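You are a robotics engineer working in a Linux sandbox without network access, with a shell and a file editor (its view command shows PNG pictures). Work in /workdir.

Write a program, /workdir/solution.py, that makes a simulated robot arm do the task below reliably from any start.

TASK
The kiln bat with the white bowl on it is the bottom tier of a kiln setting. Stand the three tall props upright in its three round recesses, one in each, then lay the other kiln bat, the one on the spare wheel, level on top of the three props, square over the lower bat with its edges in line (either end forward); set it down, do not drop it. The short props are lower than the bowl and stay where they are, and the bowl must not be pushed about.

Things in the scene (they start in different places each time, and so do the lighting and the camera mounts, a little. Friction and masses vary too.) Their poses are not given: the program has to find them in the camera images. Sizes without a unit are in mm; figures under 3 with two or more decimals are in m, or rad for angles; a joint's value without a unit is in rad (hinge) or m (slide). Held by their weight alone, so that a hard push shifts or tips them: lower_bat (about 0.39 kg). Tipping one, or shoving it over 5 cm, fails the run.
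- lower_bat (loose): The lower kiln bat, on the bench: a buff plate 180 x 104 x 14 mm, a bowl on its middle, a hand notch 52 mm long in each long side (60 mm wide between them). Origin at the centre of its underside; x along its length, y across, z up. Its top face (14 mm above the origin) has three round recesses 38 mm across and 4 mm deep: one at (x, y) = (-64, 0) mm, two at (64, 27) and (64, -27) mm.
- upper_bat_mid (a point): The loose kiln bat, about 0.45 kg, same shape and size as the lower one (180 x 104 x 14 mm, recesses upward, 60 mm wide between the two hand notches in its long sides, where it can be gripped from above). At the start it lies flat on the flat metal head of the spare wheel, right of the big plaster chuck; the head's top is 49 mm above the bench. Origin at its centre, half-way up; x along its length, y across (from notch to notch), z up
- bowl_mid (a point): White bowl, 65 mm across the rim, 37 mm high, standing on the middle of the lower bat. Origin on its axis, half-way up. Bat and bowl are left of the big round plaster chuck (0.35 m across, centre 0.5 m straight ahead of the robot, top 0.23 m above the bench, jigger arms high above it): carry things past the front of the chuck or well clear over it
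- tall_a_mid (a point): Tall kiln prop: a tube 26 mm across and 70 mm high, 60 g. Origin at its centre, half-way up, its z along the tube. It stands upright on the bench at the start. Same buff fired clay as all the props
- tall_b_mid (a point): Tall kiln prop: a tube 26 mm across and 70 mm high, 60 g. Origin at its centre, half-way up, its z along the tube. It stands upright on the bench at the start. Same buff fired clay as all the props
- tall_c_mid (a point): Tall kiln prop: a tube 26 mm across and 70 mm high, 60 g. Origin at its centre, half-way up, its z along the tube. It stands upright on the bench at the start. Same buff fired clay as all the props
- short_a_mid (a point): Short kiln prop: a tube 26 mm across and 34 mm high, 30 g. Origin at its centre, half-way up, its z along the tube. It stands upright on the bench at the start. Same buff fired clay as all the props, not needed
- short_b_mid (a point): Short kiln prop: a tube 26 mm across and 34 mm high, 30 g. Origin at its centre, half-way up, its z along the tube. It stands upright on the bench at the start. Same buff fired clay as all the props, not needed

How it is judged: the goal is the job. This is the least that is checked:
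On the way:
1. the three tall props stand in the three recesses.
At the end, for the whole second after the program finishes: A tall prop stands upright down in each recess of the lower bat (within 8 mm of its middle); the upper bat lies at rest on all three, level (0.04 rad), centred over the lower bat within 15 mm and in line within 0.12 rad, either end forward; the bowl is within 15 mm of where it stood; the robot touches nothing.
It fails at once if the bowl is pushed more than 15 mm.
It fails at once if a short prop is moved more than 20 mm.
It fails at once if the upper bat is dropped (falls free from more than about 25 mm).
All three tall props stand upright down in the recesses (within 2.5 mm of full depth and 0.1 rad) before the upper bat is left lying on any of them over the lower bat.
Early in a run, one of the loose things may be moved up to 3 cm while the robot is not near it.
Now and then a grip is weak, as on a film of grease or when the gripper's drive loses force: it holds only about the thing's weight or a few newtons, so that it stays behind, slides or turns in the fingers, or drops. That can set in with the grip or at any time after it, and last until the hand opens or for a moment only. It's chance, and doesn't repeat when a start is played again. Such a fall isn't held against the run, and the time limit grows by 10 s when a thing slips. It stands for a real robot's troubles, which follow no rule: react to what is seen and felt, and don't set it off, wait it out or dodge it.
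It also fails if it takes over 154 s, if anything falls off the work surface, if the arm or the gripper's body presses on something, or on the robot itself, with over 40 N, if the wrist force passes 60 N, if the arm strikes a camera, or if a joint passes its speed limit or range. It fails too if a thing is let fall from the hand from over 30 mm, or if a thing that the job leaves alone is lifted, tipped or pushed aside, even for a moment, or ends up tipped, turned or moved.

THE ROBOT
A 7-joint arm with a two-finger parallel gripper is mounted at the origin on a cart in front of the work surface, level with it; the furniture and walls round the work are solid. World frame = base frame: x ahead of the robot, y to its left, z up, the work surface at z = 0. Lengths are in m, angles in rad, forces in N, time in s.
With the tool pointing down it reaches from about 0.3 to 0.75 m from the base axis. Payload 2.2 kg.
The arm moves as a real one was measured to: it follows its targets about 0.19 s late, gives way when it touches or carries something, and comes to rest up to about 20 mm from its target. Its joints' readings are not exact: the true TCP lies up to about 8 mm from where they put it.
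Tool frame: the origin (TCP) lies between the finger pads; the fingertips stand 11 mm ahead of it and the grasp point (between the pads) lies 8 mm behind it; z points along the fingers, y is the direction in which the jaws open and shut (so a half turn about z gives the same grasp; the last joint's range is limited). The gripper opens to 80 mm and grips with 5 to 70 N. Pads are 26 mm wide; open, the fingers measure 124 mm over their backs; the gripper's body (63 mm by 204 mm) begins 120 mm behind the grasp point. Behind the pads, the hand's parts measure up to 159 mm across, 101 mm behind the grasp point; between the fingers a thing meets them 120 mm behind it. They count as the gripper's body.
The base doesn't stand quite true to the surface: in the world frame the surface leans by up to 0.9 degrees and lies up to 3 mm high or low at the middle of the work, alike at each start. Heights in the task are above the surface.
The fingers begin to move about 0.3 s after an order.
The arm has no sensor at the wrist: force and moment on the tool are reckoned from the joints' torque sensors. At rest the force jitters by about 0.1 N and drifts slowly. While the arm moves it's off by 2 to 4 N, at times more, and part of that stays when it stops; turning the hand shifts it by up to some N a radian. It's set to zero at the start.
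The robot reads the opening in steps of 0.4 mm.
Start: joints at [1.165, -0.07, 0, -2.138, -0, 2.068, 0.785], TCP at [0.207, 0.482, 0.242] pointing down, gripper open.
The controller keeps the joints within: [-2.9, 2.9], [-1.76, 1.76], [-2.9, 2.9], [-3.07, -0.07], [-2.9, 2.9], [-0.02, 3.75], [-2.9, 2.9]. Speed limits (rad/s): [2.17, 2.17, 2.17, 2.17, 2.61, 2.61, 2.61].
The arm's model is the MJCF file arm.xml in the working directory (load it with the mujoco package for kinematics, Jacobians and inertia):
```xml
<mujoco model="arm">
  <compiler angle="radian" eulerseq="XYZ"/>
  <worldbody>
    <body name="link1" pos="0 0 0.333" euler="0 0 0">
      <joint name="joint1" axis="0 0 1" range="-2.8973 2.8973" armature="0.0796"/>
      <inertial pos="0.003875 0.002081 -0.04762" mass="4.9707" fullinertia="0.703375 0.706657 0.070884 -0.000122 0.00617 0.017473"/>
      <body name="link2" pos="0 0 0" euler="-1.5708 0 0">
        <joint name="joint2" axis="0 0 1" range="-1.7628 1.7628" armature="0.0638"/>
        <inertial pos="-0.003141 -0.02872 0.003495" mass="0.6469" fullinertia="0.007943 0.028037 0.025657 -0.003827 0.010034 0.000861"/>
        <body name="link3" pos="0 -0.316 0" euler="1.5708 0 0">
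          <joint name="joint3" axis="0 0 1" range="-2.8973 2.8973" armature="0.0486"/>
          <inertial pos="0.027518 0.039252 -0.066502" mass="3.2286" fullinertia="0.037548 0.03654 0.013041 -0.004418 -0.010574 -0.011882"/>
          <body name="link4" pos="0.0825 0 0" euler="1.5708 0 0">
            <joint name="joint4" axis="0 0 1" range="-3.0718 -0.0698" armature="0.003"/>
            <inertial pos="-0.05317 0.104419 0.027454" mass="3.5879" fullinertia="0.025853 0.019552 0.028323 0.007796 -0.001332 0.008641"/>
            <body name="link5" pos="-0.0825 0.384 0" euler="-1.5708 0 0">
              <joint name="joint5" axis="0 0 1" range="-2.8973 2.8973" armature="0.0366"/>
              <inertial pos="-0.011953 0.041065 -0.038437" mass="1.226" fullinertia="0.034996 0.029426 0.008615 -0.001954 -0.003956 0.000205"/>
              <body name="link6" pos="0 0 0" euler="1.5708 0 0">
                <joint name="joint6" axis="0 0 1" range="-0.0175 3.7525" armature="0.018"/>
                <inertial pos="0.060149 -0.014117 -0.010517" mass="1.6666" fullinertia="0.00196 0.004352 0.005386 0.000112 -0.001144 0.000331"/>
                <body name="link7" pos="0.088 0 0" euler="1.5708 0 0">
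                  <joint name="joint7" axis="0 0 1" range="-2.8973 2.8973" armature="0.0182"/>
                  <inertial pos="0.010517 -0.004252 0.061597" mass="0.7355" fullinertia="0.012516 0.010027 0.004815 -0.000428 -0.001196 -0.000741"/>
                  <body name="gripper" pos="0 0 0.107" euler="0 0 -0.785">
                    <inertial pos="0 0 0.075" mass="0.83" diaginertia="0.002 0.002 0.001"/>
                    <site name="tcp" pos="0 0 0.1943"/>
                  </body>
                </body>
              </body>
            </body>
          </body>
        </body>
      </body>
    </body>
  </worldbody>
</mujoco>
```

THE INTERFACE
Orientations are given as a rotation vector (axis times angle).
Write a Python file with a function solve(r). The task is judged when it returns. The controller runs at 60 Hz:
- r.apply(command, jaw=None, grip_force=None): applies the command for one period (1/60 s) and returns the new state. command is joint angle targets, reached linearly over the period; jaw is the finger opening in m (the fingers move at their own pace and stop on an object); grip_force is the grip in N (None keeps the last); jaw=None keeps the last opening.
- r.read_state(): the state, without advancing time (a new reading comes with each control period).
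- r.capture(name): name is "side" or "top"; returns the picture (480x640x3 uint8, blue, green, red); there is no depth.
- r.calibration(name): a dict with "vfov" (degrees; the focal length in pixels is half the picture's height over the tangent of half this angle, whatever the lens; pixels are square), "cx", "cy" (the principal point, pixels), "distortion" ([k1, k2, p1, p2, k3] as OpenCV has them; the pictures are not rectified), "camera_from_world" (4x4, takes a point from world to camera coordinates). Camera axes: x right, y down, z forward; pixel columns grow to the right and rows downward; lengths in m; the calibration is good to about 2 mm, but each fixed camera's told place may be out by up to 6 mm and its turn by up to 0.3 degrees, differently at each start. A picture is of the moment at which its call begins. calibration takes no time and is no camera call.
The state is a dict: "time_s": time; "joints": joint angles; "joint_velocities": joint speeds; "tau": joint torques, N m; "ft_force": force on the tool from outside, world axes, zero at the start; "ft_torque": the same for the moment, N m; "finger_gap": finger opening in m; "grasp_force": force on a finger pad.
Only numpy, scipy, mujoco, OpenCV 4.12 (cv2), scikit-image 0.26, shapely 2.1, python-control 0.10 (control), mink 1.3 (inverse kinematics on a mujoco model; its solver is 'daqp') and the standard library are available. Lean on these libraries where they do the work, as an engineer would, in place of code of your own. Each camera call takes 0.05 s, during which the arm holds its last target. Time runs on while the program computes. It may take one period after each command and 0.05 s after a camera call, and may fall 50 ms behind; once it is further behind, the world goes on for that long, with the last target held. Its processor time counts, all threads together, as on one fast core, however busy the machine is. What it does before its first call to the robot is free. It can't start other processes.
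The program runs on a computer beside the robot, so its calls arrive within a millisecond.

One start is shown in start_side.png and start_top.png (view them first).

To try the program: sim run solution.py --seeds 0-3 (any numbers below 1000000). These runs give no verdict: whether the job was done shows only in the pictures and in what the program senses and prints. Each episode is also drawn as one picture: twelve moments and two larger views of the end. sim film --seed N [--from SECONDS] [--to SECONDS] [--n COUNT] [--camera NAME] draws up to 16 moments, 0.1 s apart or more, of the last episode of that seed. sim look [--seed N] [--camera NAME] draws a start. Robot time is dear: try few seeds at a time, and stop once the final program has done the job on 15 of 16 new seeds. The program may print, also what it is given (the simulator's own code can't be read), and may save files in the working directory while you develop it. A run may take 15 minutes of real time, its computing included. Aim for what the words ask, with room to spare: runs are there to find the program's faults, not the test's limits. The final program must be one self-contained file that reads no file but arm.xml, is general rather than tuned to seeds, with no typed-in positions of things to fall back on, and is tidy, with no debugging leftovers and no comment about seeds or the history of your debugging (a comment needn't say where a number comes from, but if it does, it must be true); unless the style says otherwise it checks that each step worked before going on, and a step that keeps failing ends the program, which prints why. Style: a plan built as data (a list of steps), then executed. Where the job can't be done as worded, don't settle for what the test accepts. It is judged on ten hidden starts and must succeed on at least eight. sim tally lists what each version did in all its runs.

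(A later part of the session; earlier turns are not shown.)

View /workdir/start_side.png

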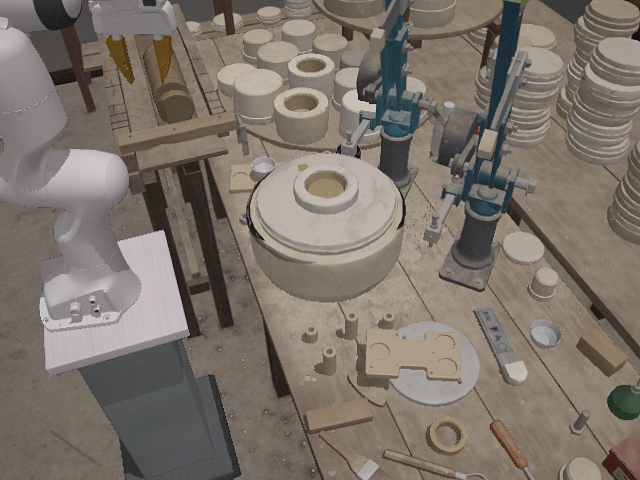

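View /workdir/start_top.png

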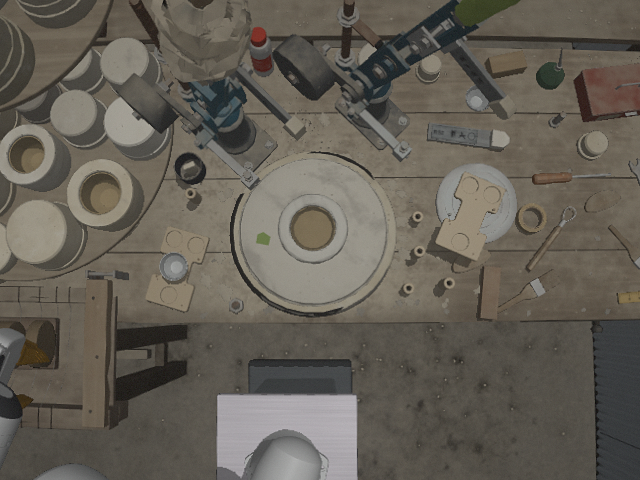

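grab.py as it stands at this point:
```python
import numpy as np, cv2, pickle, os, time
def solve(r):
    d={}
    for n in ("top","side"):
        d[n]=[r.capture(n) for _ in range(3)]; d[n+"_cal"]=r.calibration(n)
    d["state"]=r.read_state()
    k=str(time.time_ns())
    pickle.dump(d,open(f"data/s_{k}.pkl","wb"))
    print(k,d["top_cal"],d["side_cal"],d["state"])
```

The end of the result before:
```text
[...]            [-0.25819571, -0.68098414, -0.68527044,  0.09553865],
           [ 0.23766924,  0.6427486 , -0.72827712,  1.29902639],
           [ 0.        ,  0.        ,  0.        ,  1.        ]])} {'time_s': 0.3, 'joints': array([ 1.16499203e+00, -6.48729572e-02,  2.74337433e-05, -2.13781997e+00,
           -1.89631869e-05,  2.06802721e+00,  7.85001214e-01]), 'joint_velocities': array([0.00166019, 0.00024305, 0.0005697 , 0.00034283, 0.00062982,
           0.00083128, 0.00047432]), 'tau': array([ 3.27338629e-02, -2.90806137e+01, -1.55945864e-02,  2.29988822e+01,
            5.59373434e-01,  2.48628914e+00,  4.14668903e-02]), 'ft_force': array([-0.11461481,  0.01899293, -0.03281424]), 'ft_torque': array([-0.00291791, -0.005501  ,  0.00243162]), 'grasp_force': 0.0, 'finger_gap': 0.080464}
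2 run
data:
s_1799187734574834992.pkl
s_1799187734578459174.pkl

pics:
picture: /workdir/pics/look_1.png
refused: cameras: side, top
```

```bash
cd /workdir; sim run grab.py --seeds 2-15 | grep -E "^seed|^    17" | cut -c1-30 | paste - - | awk '{print $2,$6}' | tr -d : | while read s k; do mv data/s_$k.pkl data/start_$s.pkl; done; mv data/s_1799187734578459174.pkl data/start_0.pkl;  mv data/s_1799187734574834992.pkl data/start_1.pkl; ls data
cat > mont.py <<'E'
import pickle,cv2,numpy as np
D=[pickle.load(open(f"data/start_{i}.pkl","rb")) for i in range(16)]
for k in range(2):
  t=[cv2.resize(d["top"][0][130:340,110:560],None,fx=2,fy=2,interpolation=cv2.INTER_CUBIC) for d in D[k*8:k*8+8]]
  cv2.imwrite(f"pics/m_top{k}.png",np.vstack([np.hstack(t[i:i+2]) for i in range(0,8,2)]))
t=[cv2.resize(d["side"][0][110:440,180:520],None,fx=1.4,fy=1.4,interpolation=cv2.INTER_CUBIC) for d in D]
cv2.imwrite("pics/m_side.png",np.vstack([np.hstack(t[i:i+4]) for i in range(0,16,4)]))
d=D[0]; print((d["top"][0].astype(float)-d["top"][1]).std())
E
python mont.py
```

View /workdir/pics/look_1.png

View /workdir/pics/m_top0.png

View /workdir/pics/m_top1.png

View /workdir/pics/m_side.png

```text
start_0.pkl
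start_1.pkl
start_10.pkl
start_11.pkl
start_12.pkl
start_13.pkl
start_14.pkl
start_15.pkl
start_2.pkl
start_3.pkl
start_4.pkl
start_5.pkl
start_6.pkl
start_7.pkl
start_8.pkl
start_9.pkl
2.2445835073694314
```

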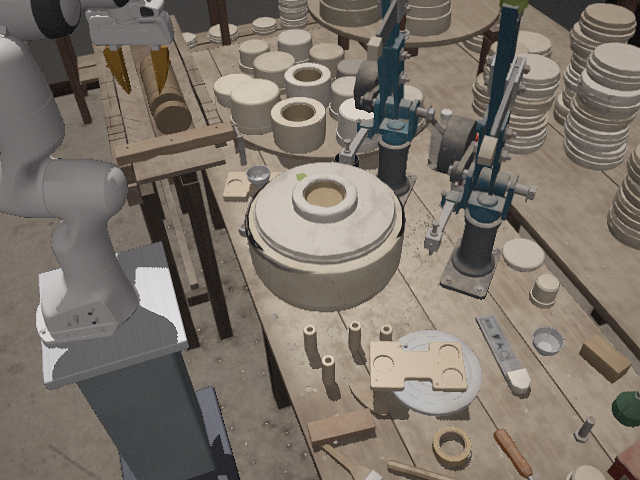

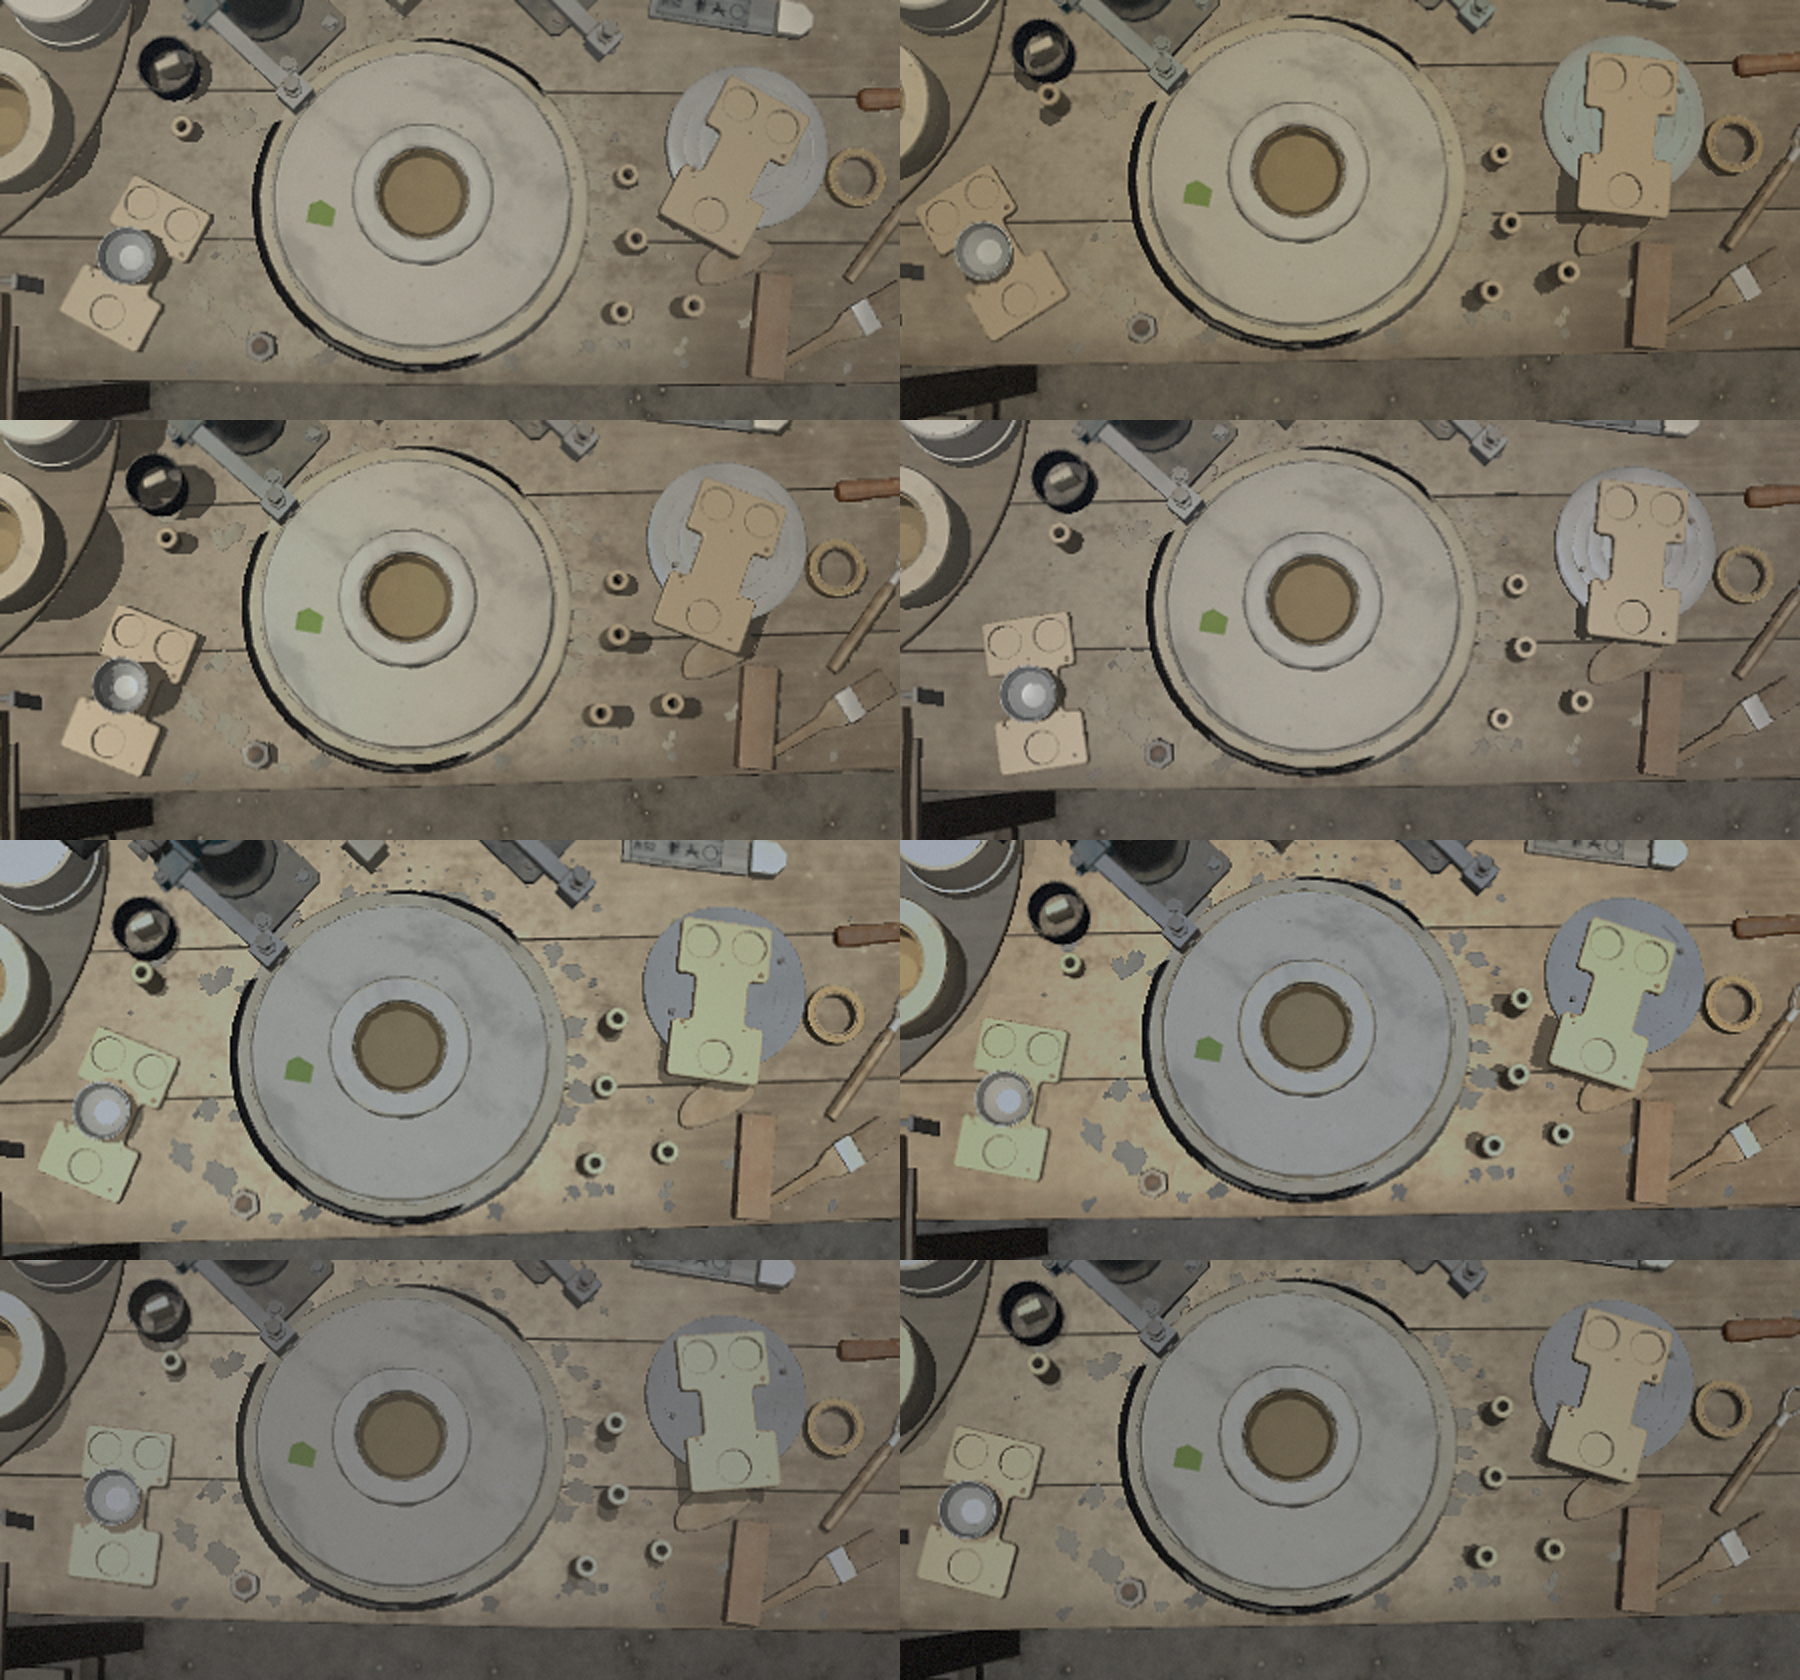

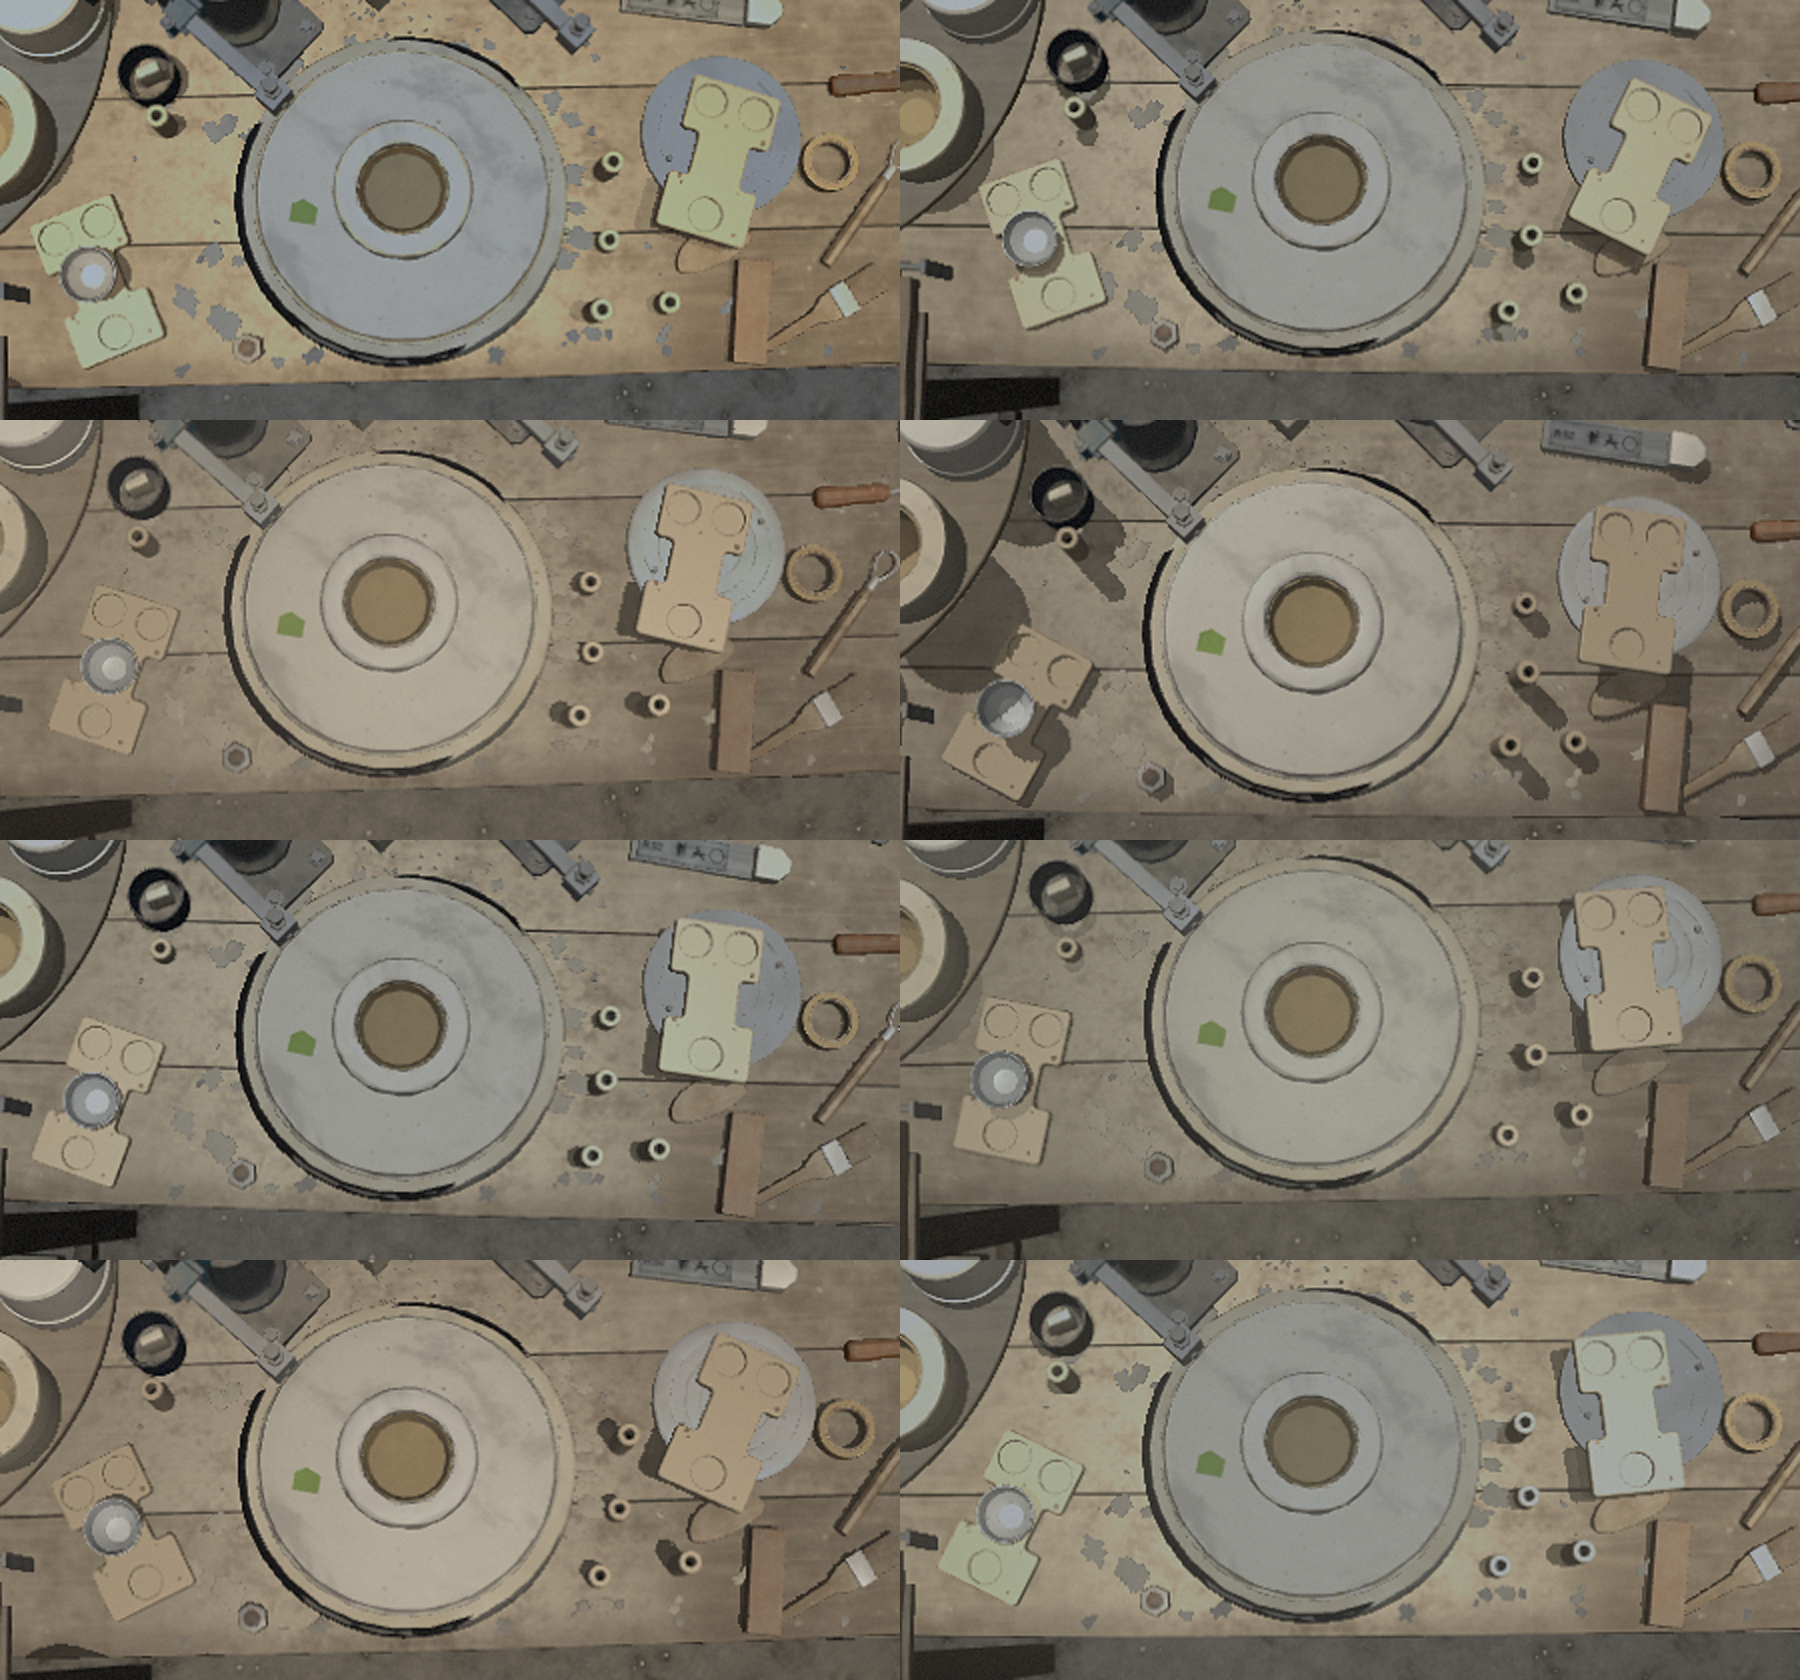

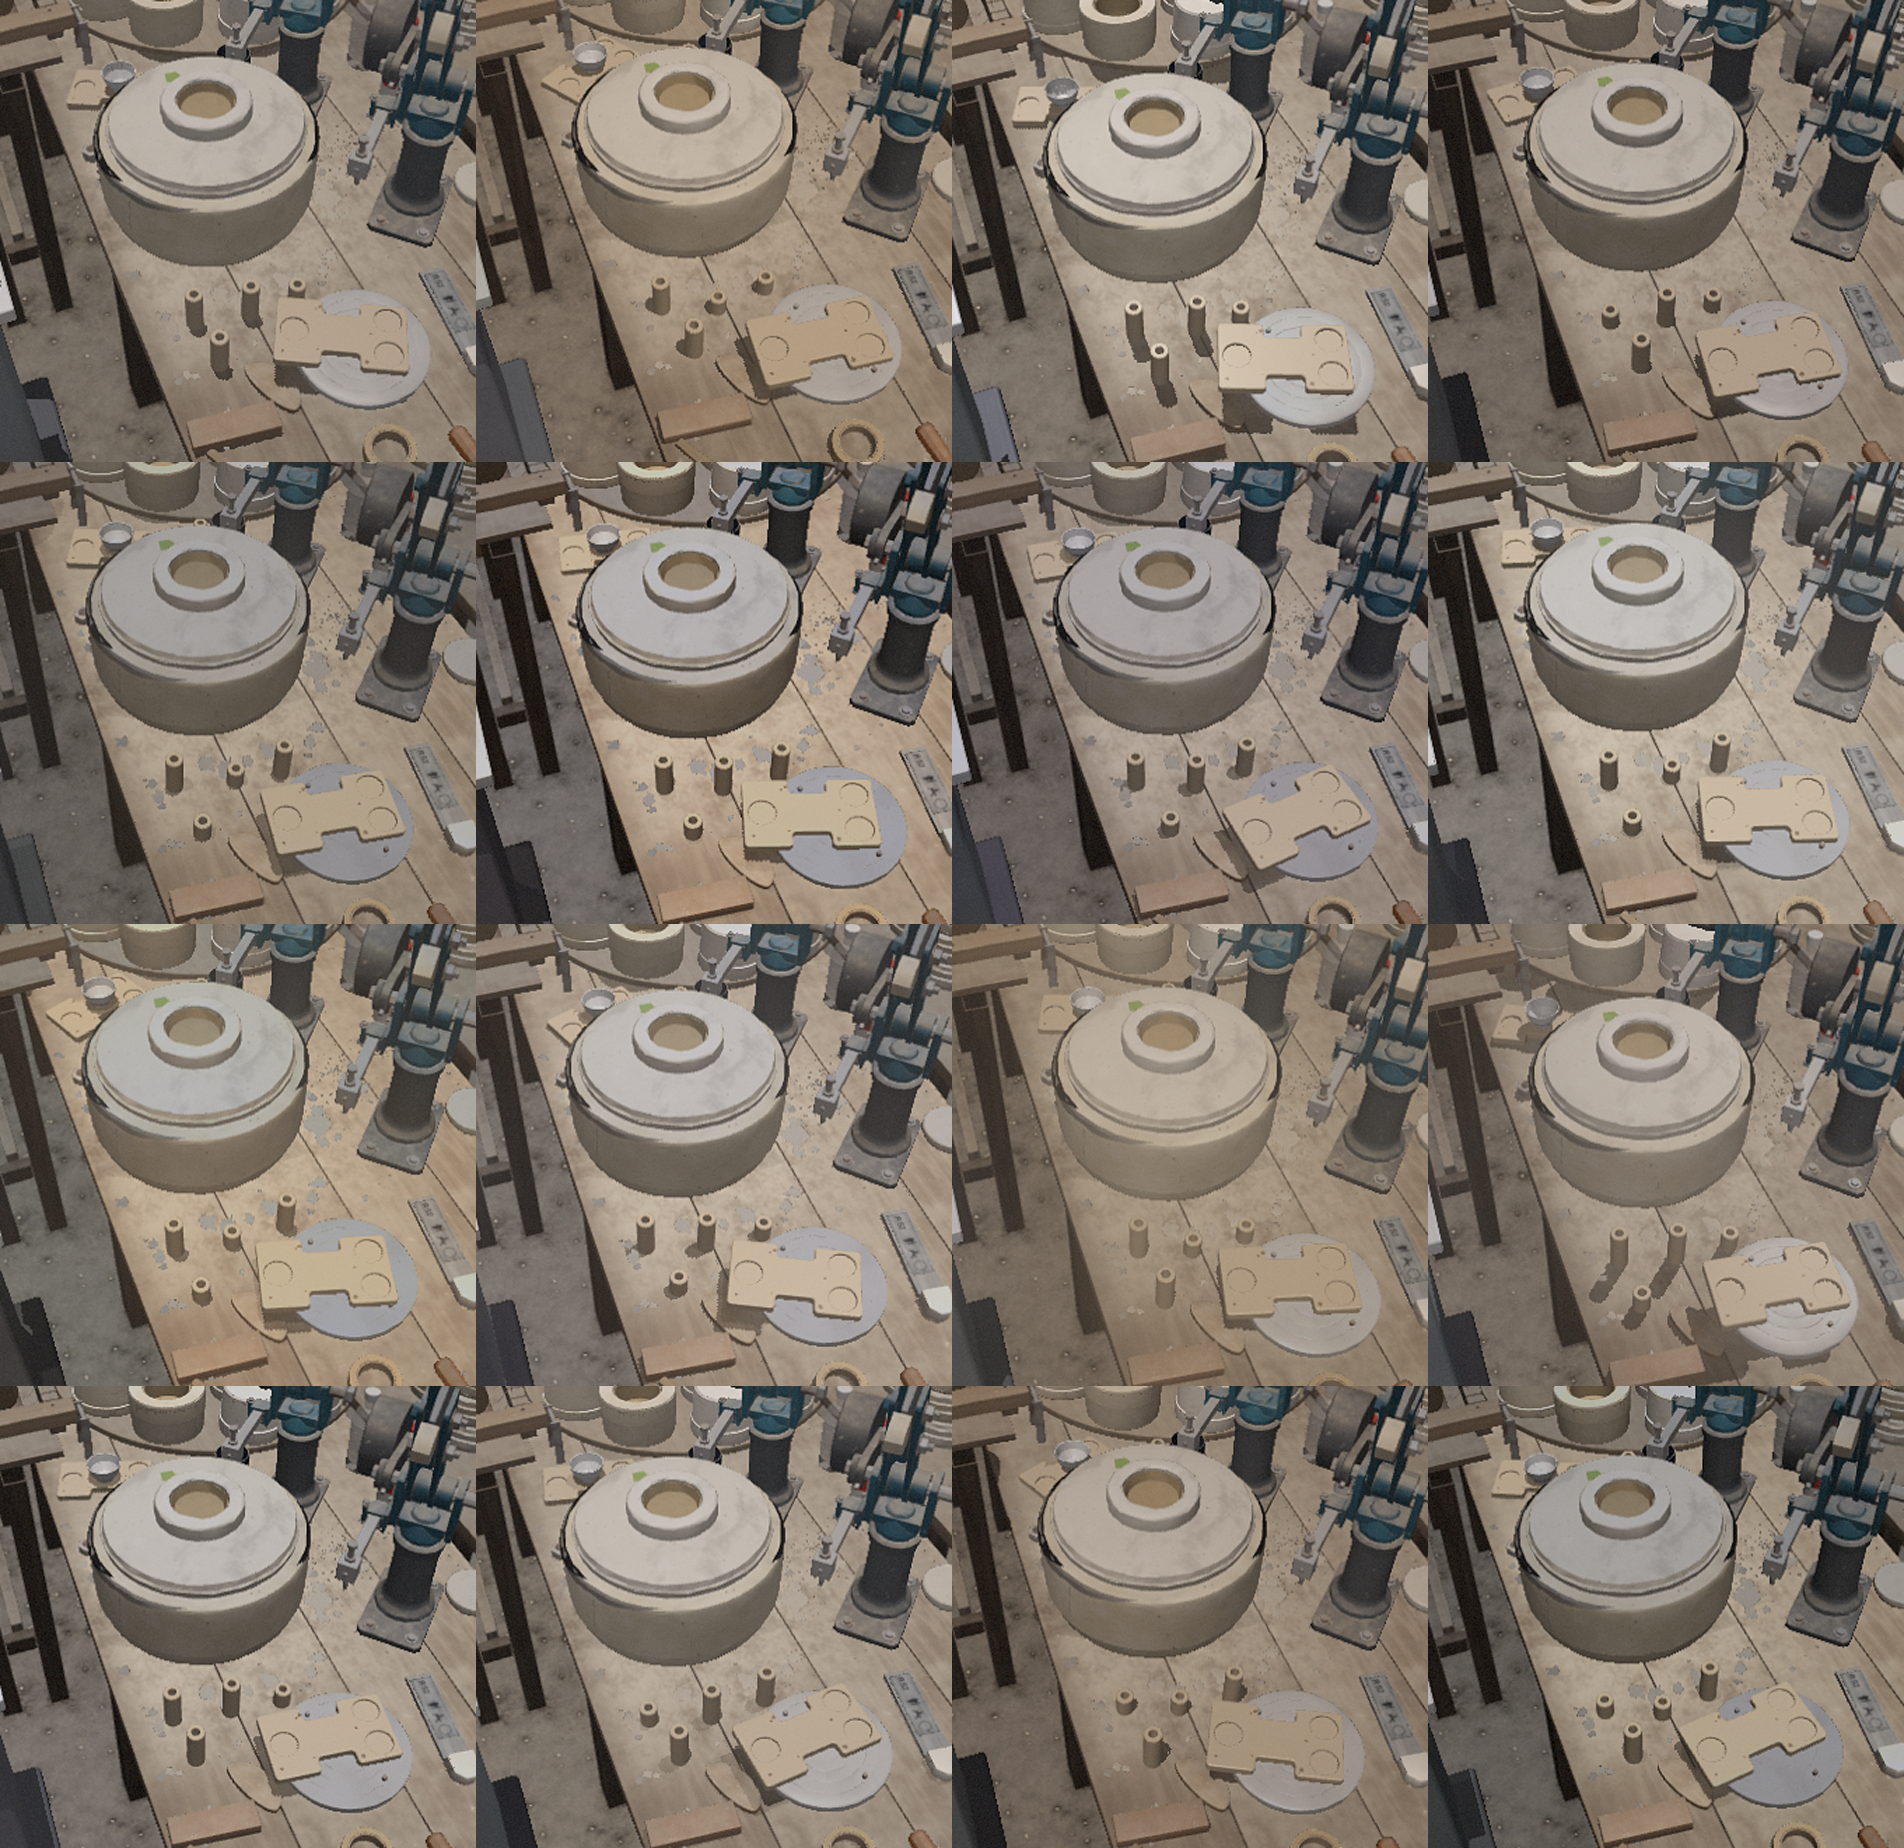

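```bash
cd /workdir; cat > cam.py <<'E'
import numpy as np, cv2, pickle
class Cam:
    def __init__(s,c):
        f=240/np.tan(np.radians(c["vfov"])/2)
        s.K=np.array([[f,0,c["cx"]],[0,f,c["cy"]],[0,0,1]]); s.d=np.array(c["distortion"],float)
        T=np.array(c["camera_from_world"]); s.R=T[:3,:3]; s.t=T[:3,3]; s.o=-s.R.T@s.t
    def proj(s,P):
        P=np.asarray(P,float); c=P@s.R.T+s.t; n=c[...,:2]/c[...,2:]
        n=n*(1+s.d[0]*(n**2).sum(-1,keepdims=True)); return n*s.K[0,0]+s.K[:2,2]
    def ray(s,uv):
        n=cv2.undistortPoints(np.array([[uv]],float),s.K,s.d)[0,0]; v=s.R.T@[*n,1]; return v/np.linalg.norm(v)
    def at(s,uv,z):
        v=s.ray(uv); return s.o+v*(z-s.o[2])/v[2]
    def rect(s,im,c,h,z,res):
        a=np.arange(h,-h,-res); X,Y=np.meshgrid(c[0]+a,c[1]+a,indexing="ij")
        m=s.proj(np.stack([X,Y,0*X+z],-1)).astype(np.float32); return cv2.remap(im,m,None,cv2.INTER_CUBIC)
def tri(cs,uvs):
    A=0;b=0
    for c,uv in zip(cs,uvs):
        v=c.ray(uv); M=np.eye(3)-np.outer(v,v); A=A+M; b=b+M@c.o
    p=np.linalg.solve(A,b); return p.round(3),[np.round(c.proj(p)-uv,1) for c,uv in zip(cs,uvs)]
def load(i): return pickle.load(open(f"data/start_{i}.pkl","rb"))
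E
cat > v1.py <<'E'
from cam import *
o=[]
for i in (0,3,6,11):
    d=load(i); c=Cam(d["top_cal"]); s=Cam(d["side_cal"]); print(c.o,s.o)
    im=np.mean(d["top"],0).astype(np.uint8); sm=np.mean(d["side"],0).astype(np.uint8)
    o.append(np.hstack([c.rect(im,(.43,.28),.12,.014,.0005),c.rect(im,(.56,-.41),.12,.063,.0005),c.rect(im,(.46,-.31),.12,.07,.0005),s.rect(sm,(.46,-.31),.12,.07,.0005)]))
cv2.imwrite("pics/a.png",np.vstack(o))
d=load(0)
cv2.imwrite("pics/b.png",np.vstack([cv2.resize(d["top"][0][0:240,90:530],None,fx=4,fy=4,interpolation=cv2.INTER_CUBIC),cv2.resize(d["side"][0][20:260,100:540],None,fx=4,fy=4,interpolation=cv2.INTER_CUBIC)]))
E
python v1.py
```

View /workdir/pics/a.png

View /workdir/pics/b.png

```text
[ 0.33679185 -0.06605801  1.36544506] [ 0.15846543 -0.94700208  0.98612129]
[ 0.33794629 -0.08489339  1.38456706] [ 0.15796719 -0.94967111  1.00107792]
[ 0.32078639 -0.09731139  1.38803145] [ 0.16113186 -0.95230713  1.01030913]
[ 0.31414555 -0.07976745  1.35858339] [ 0.16369206 -0.94974354  0.99117935]
```

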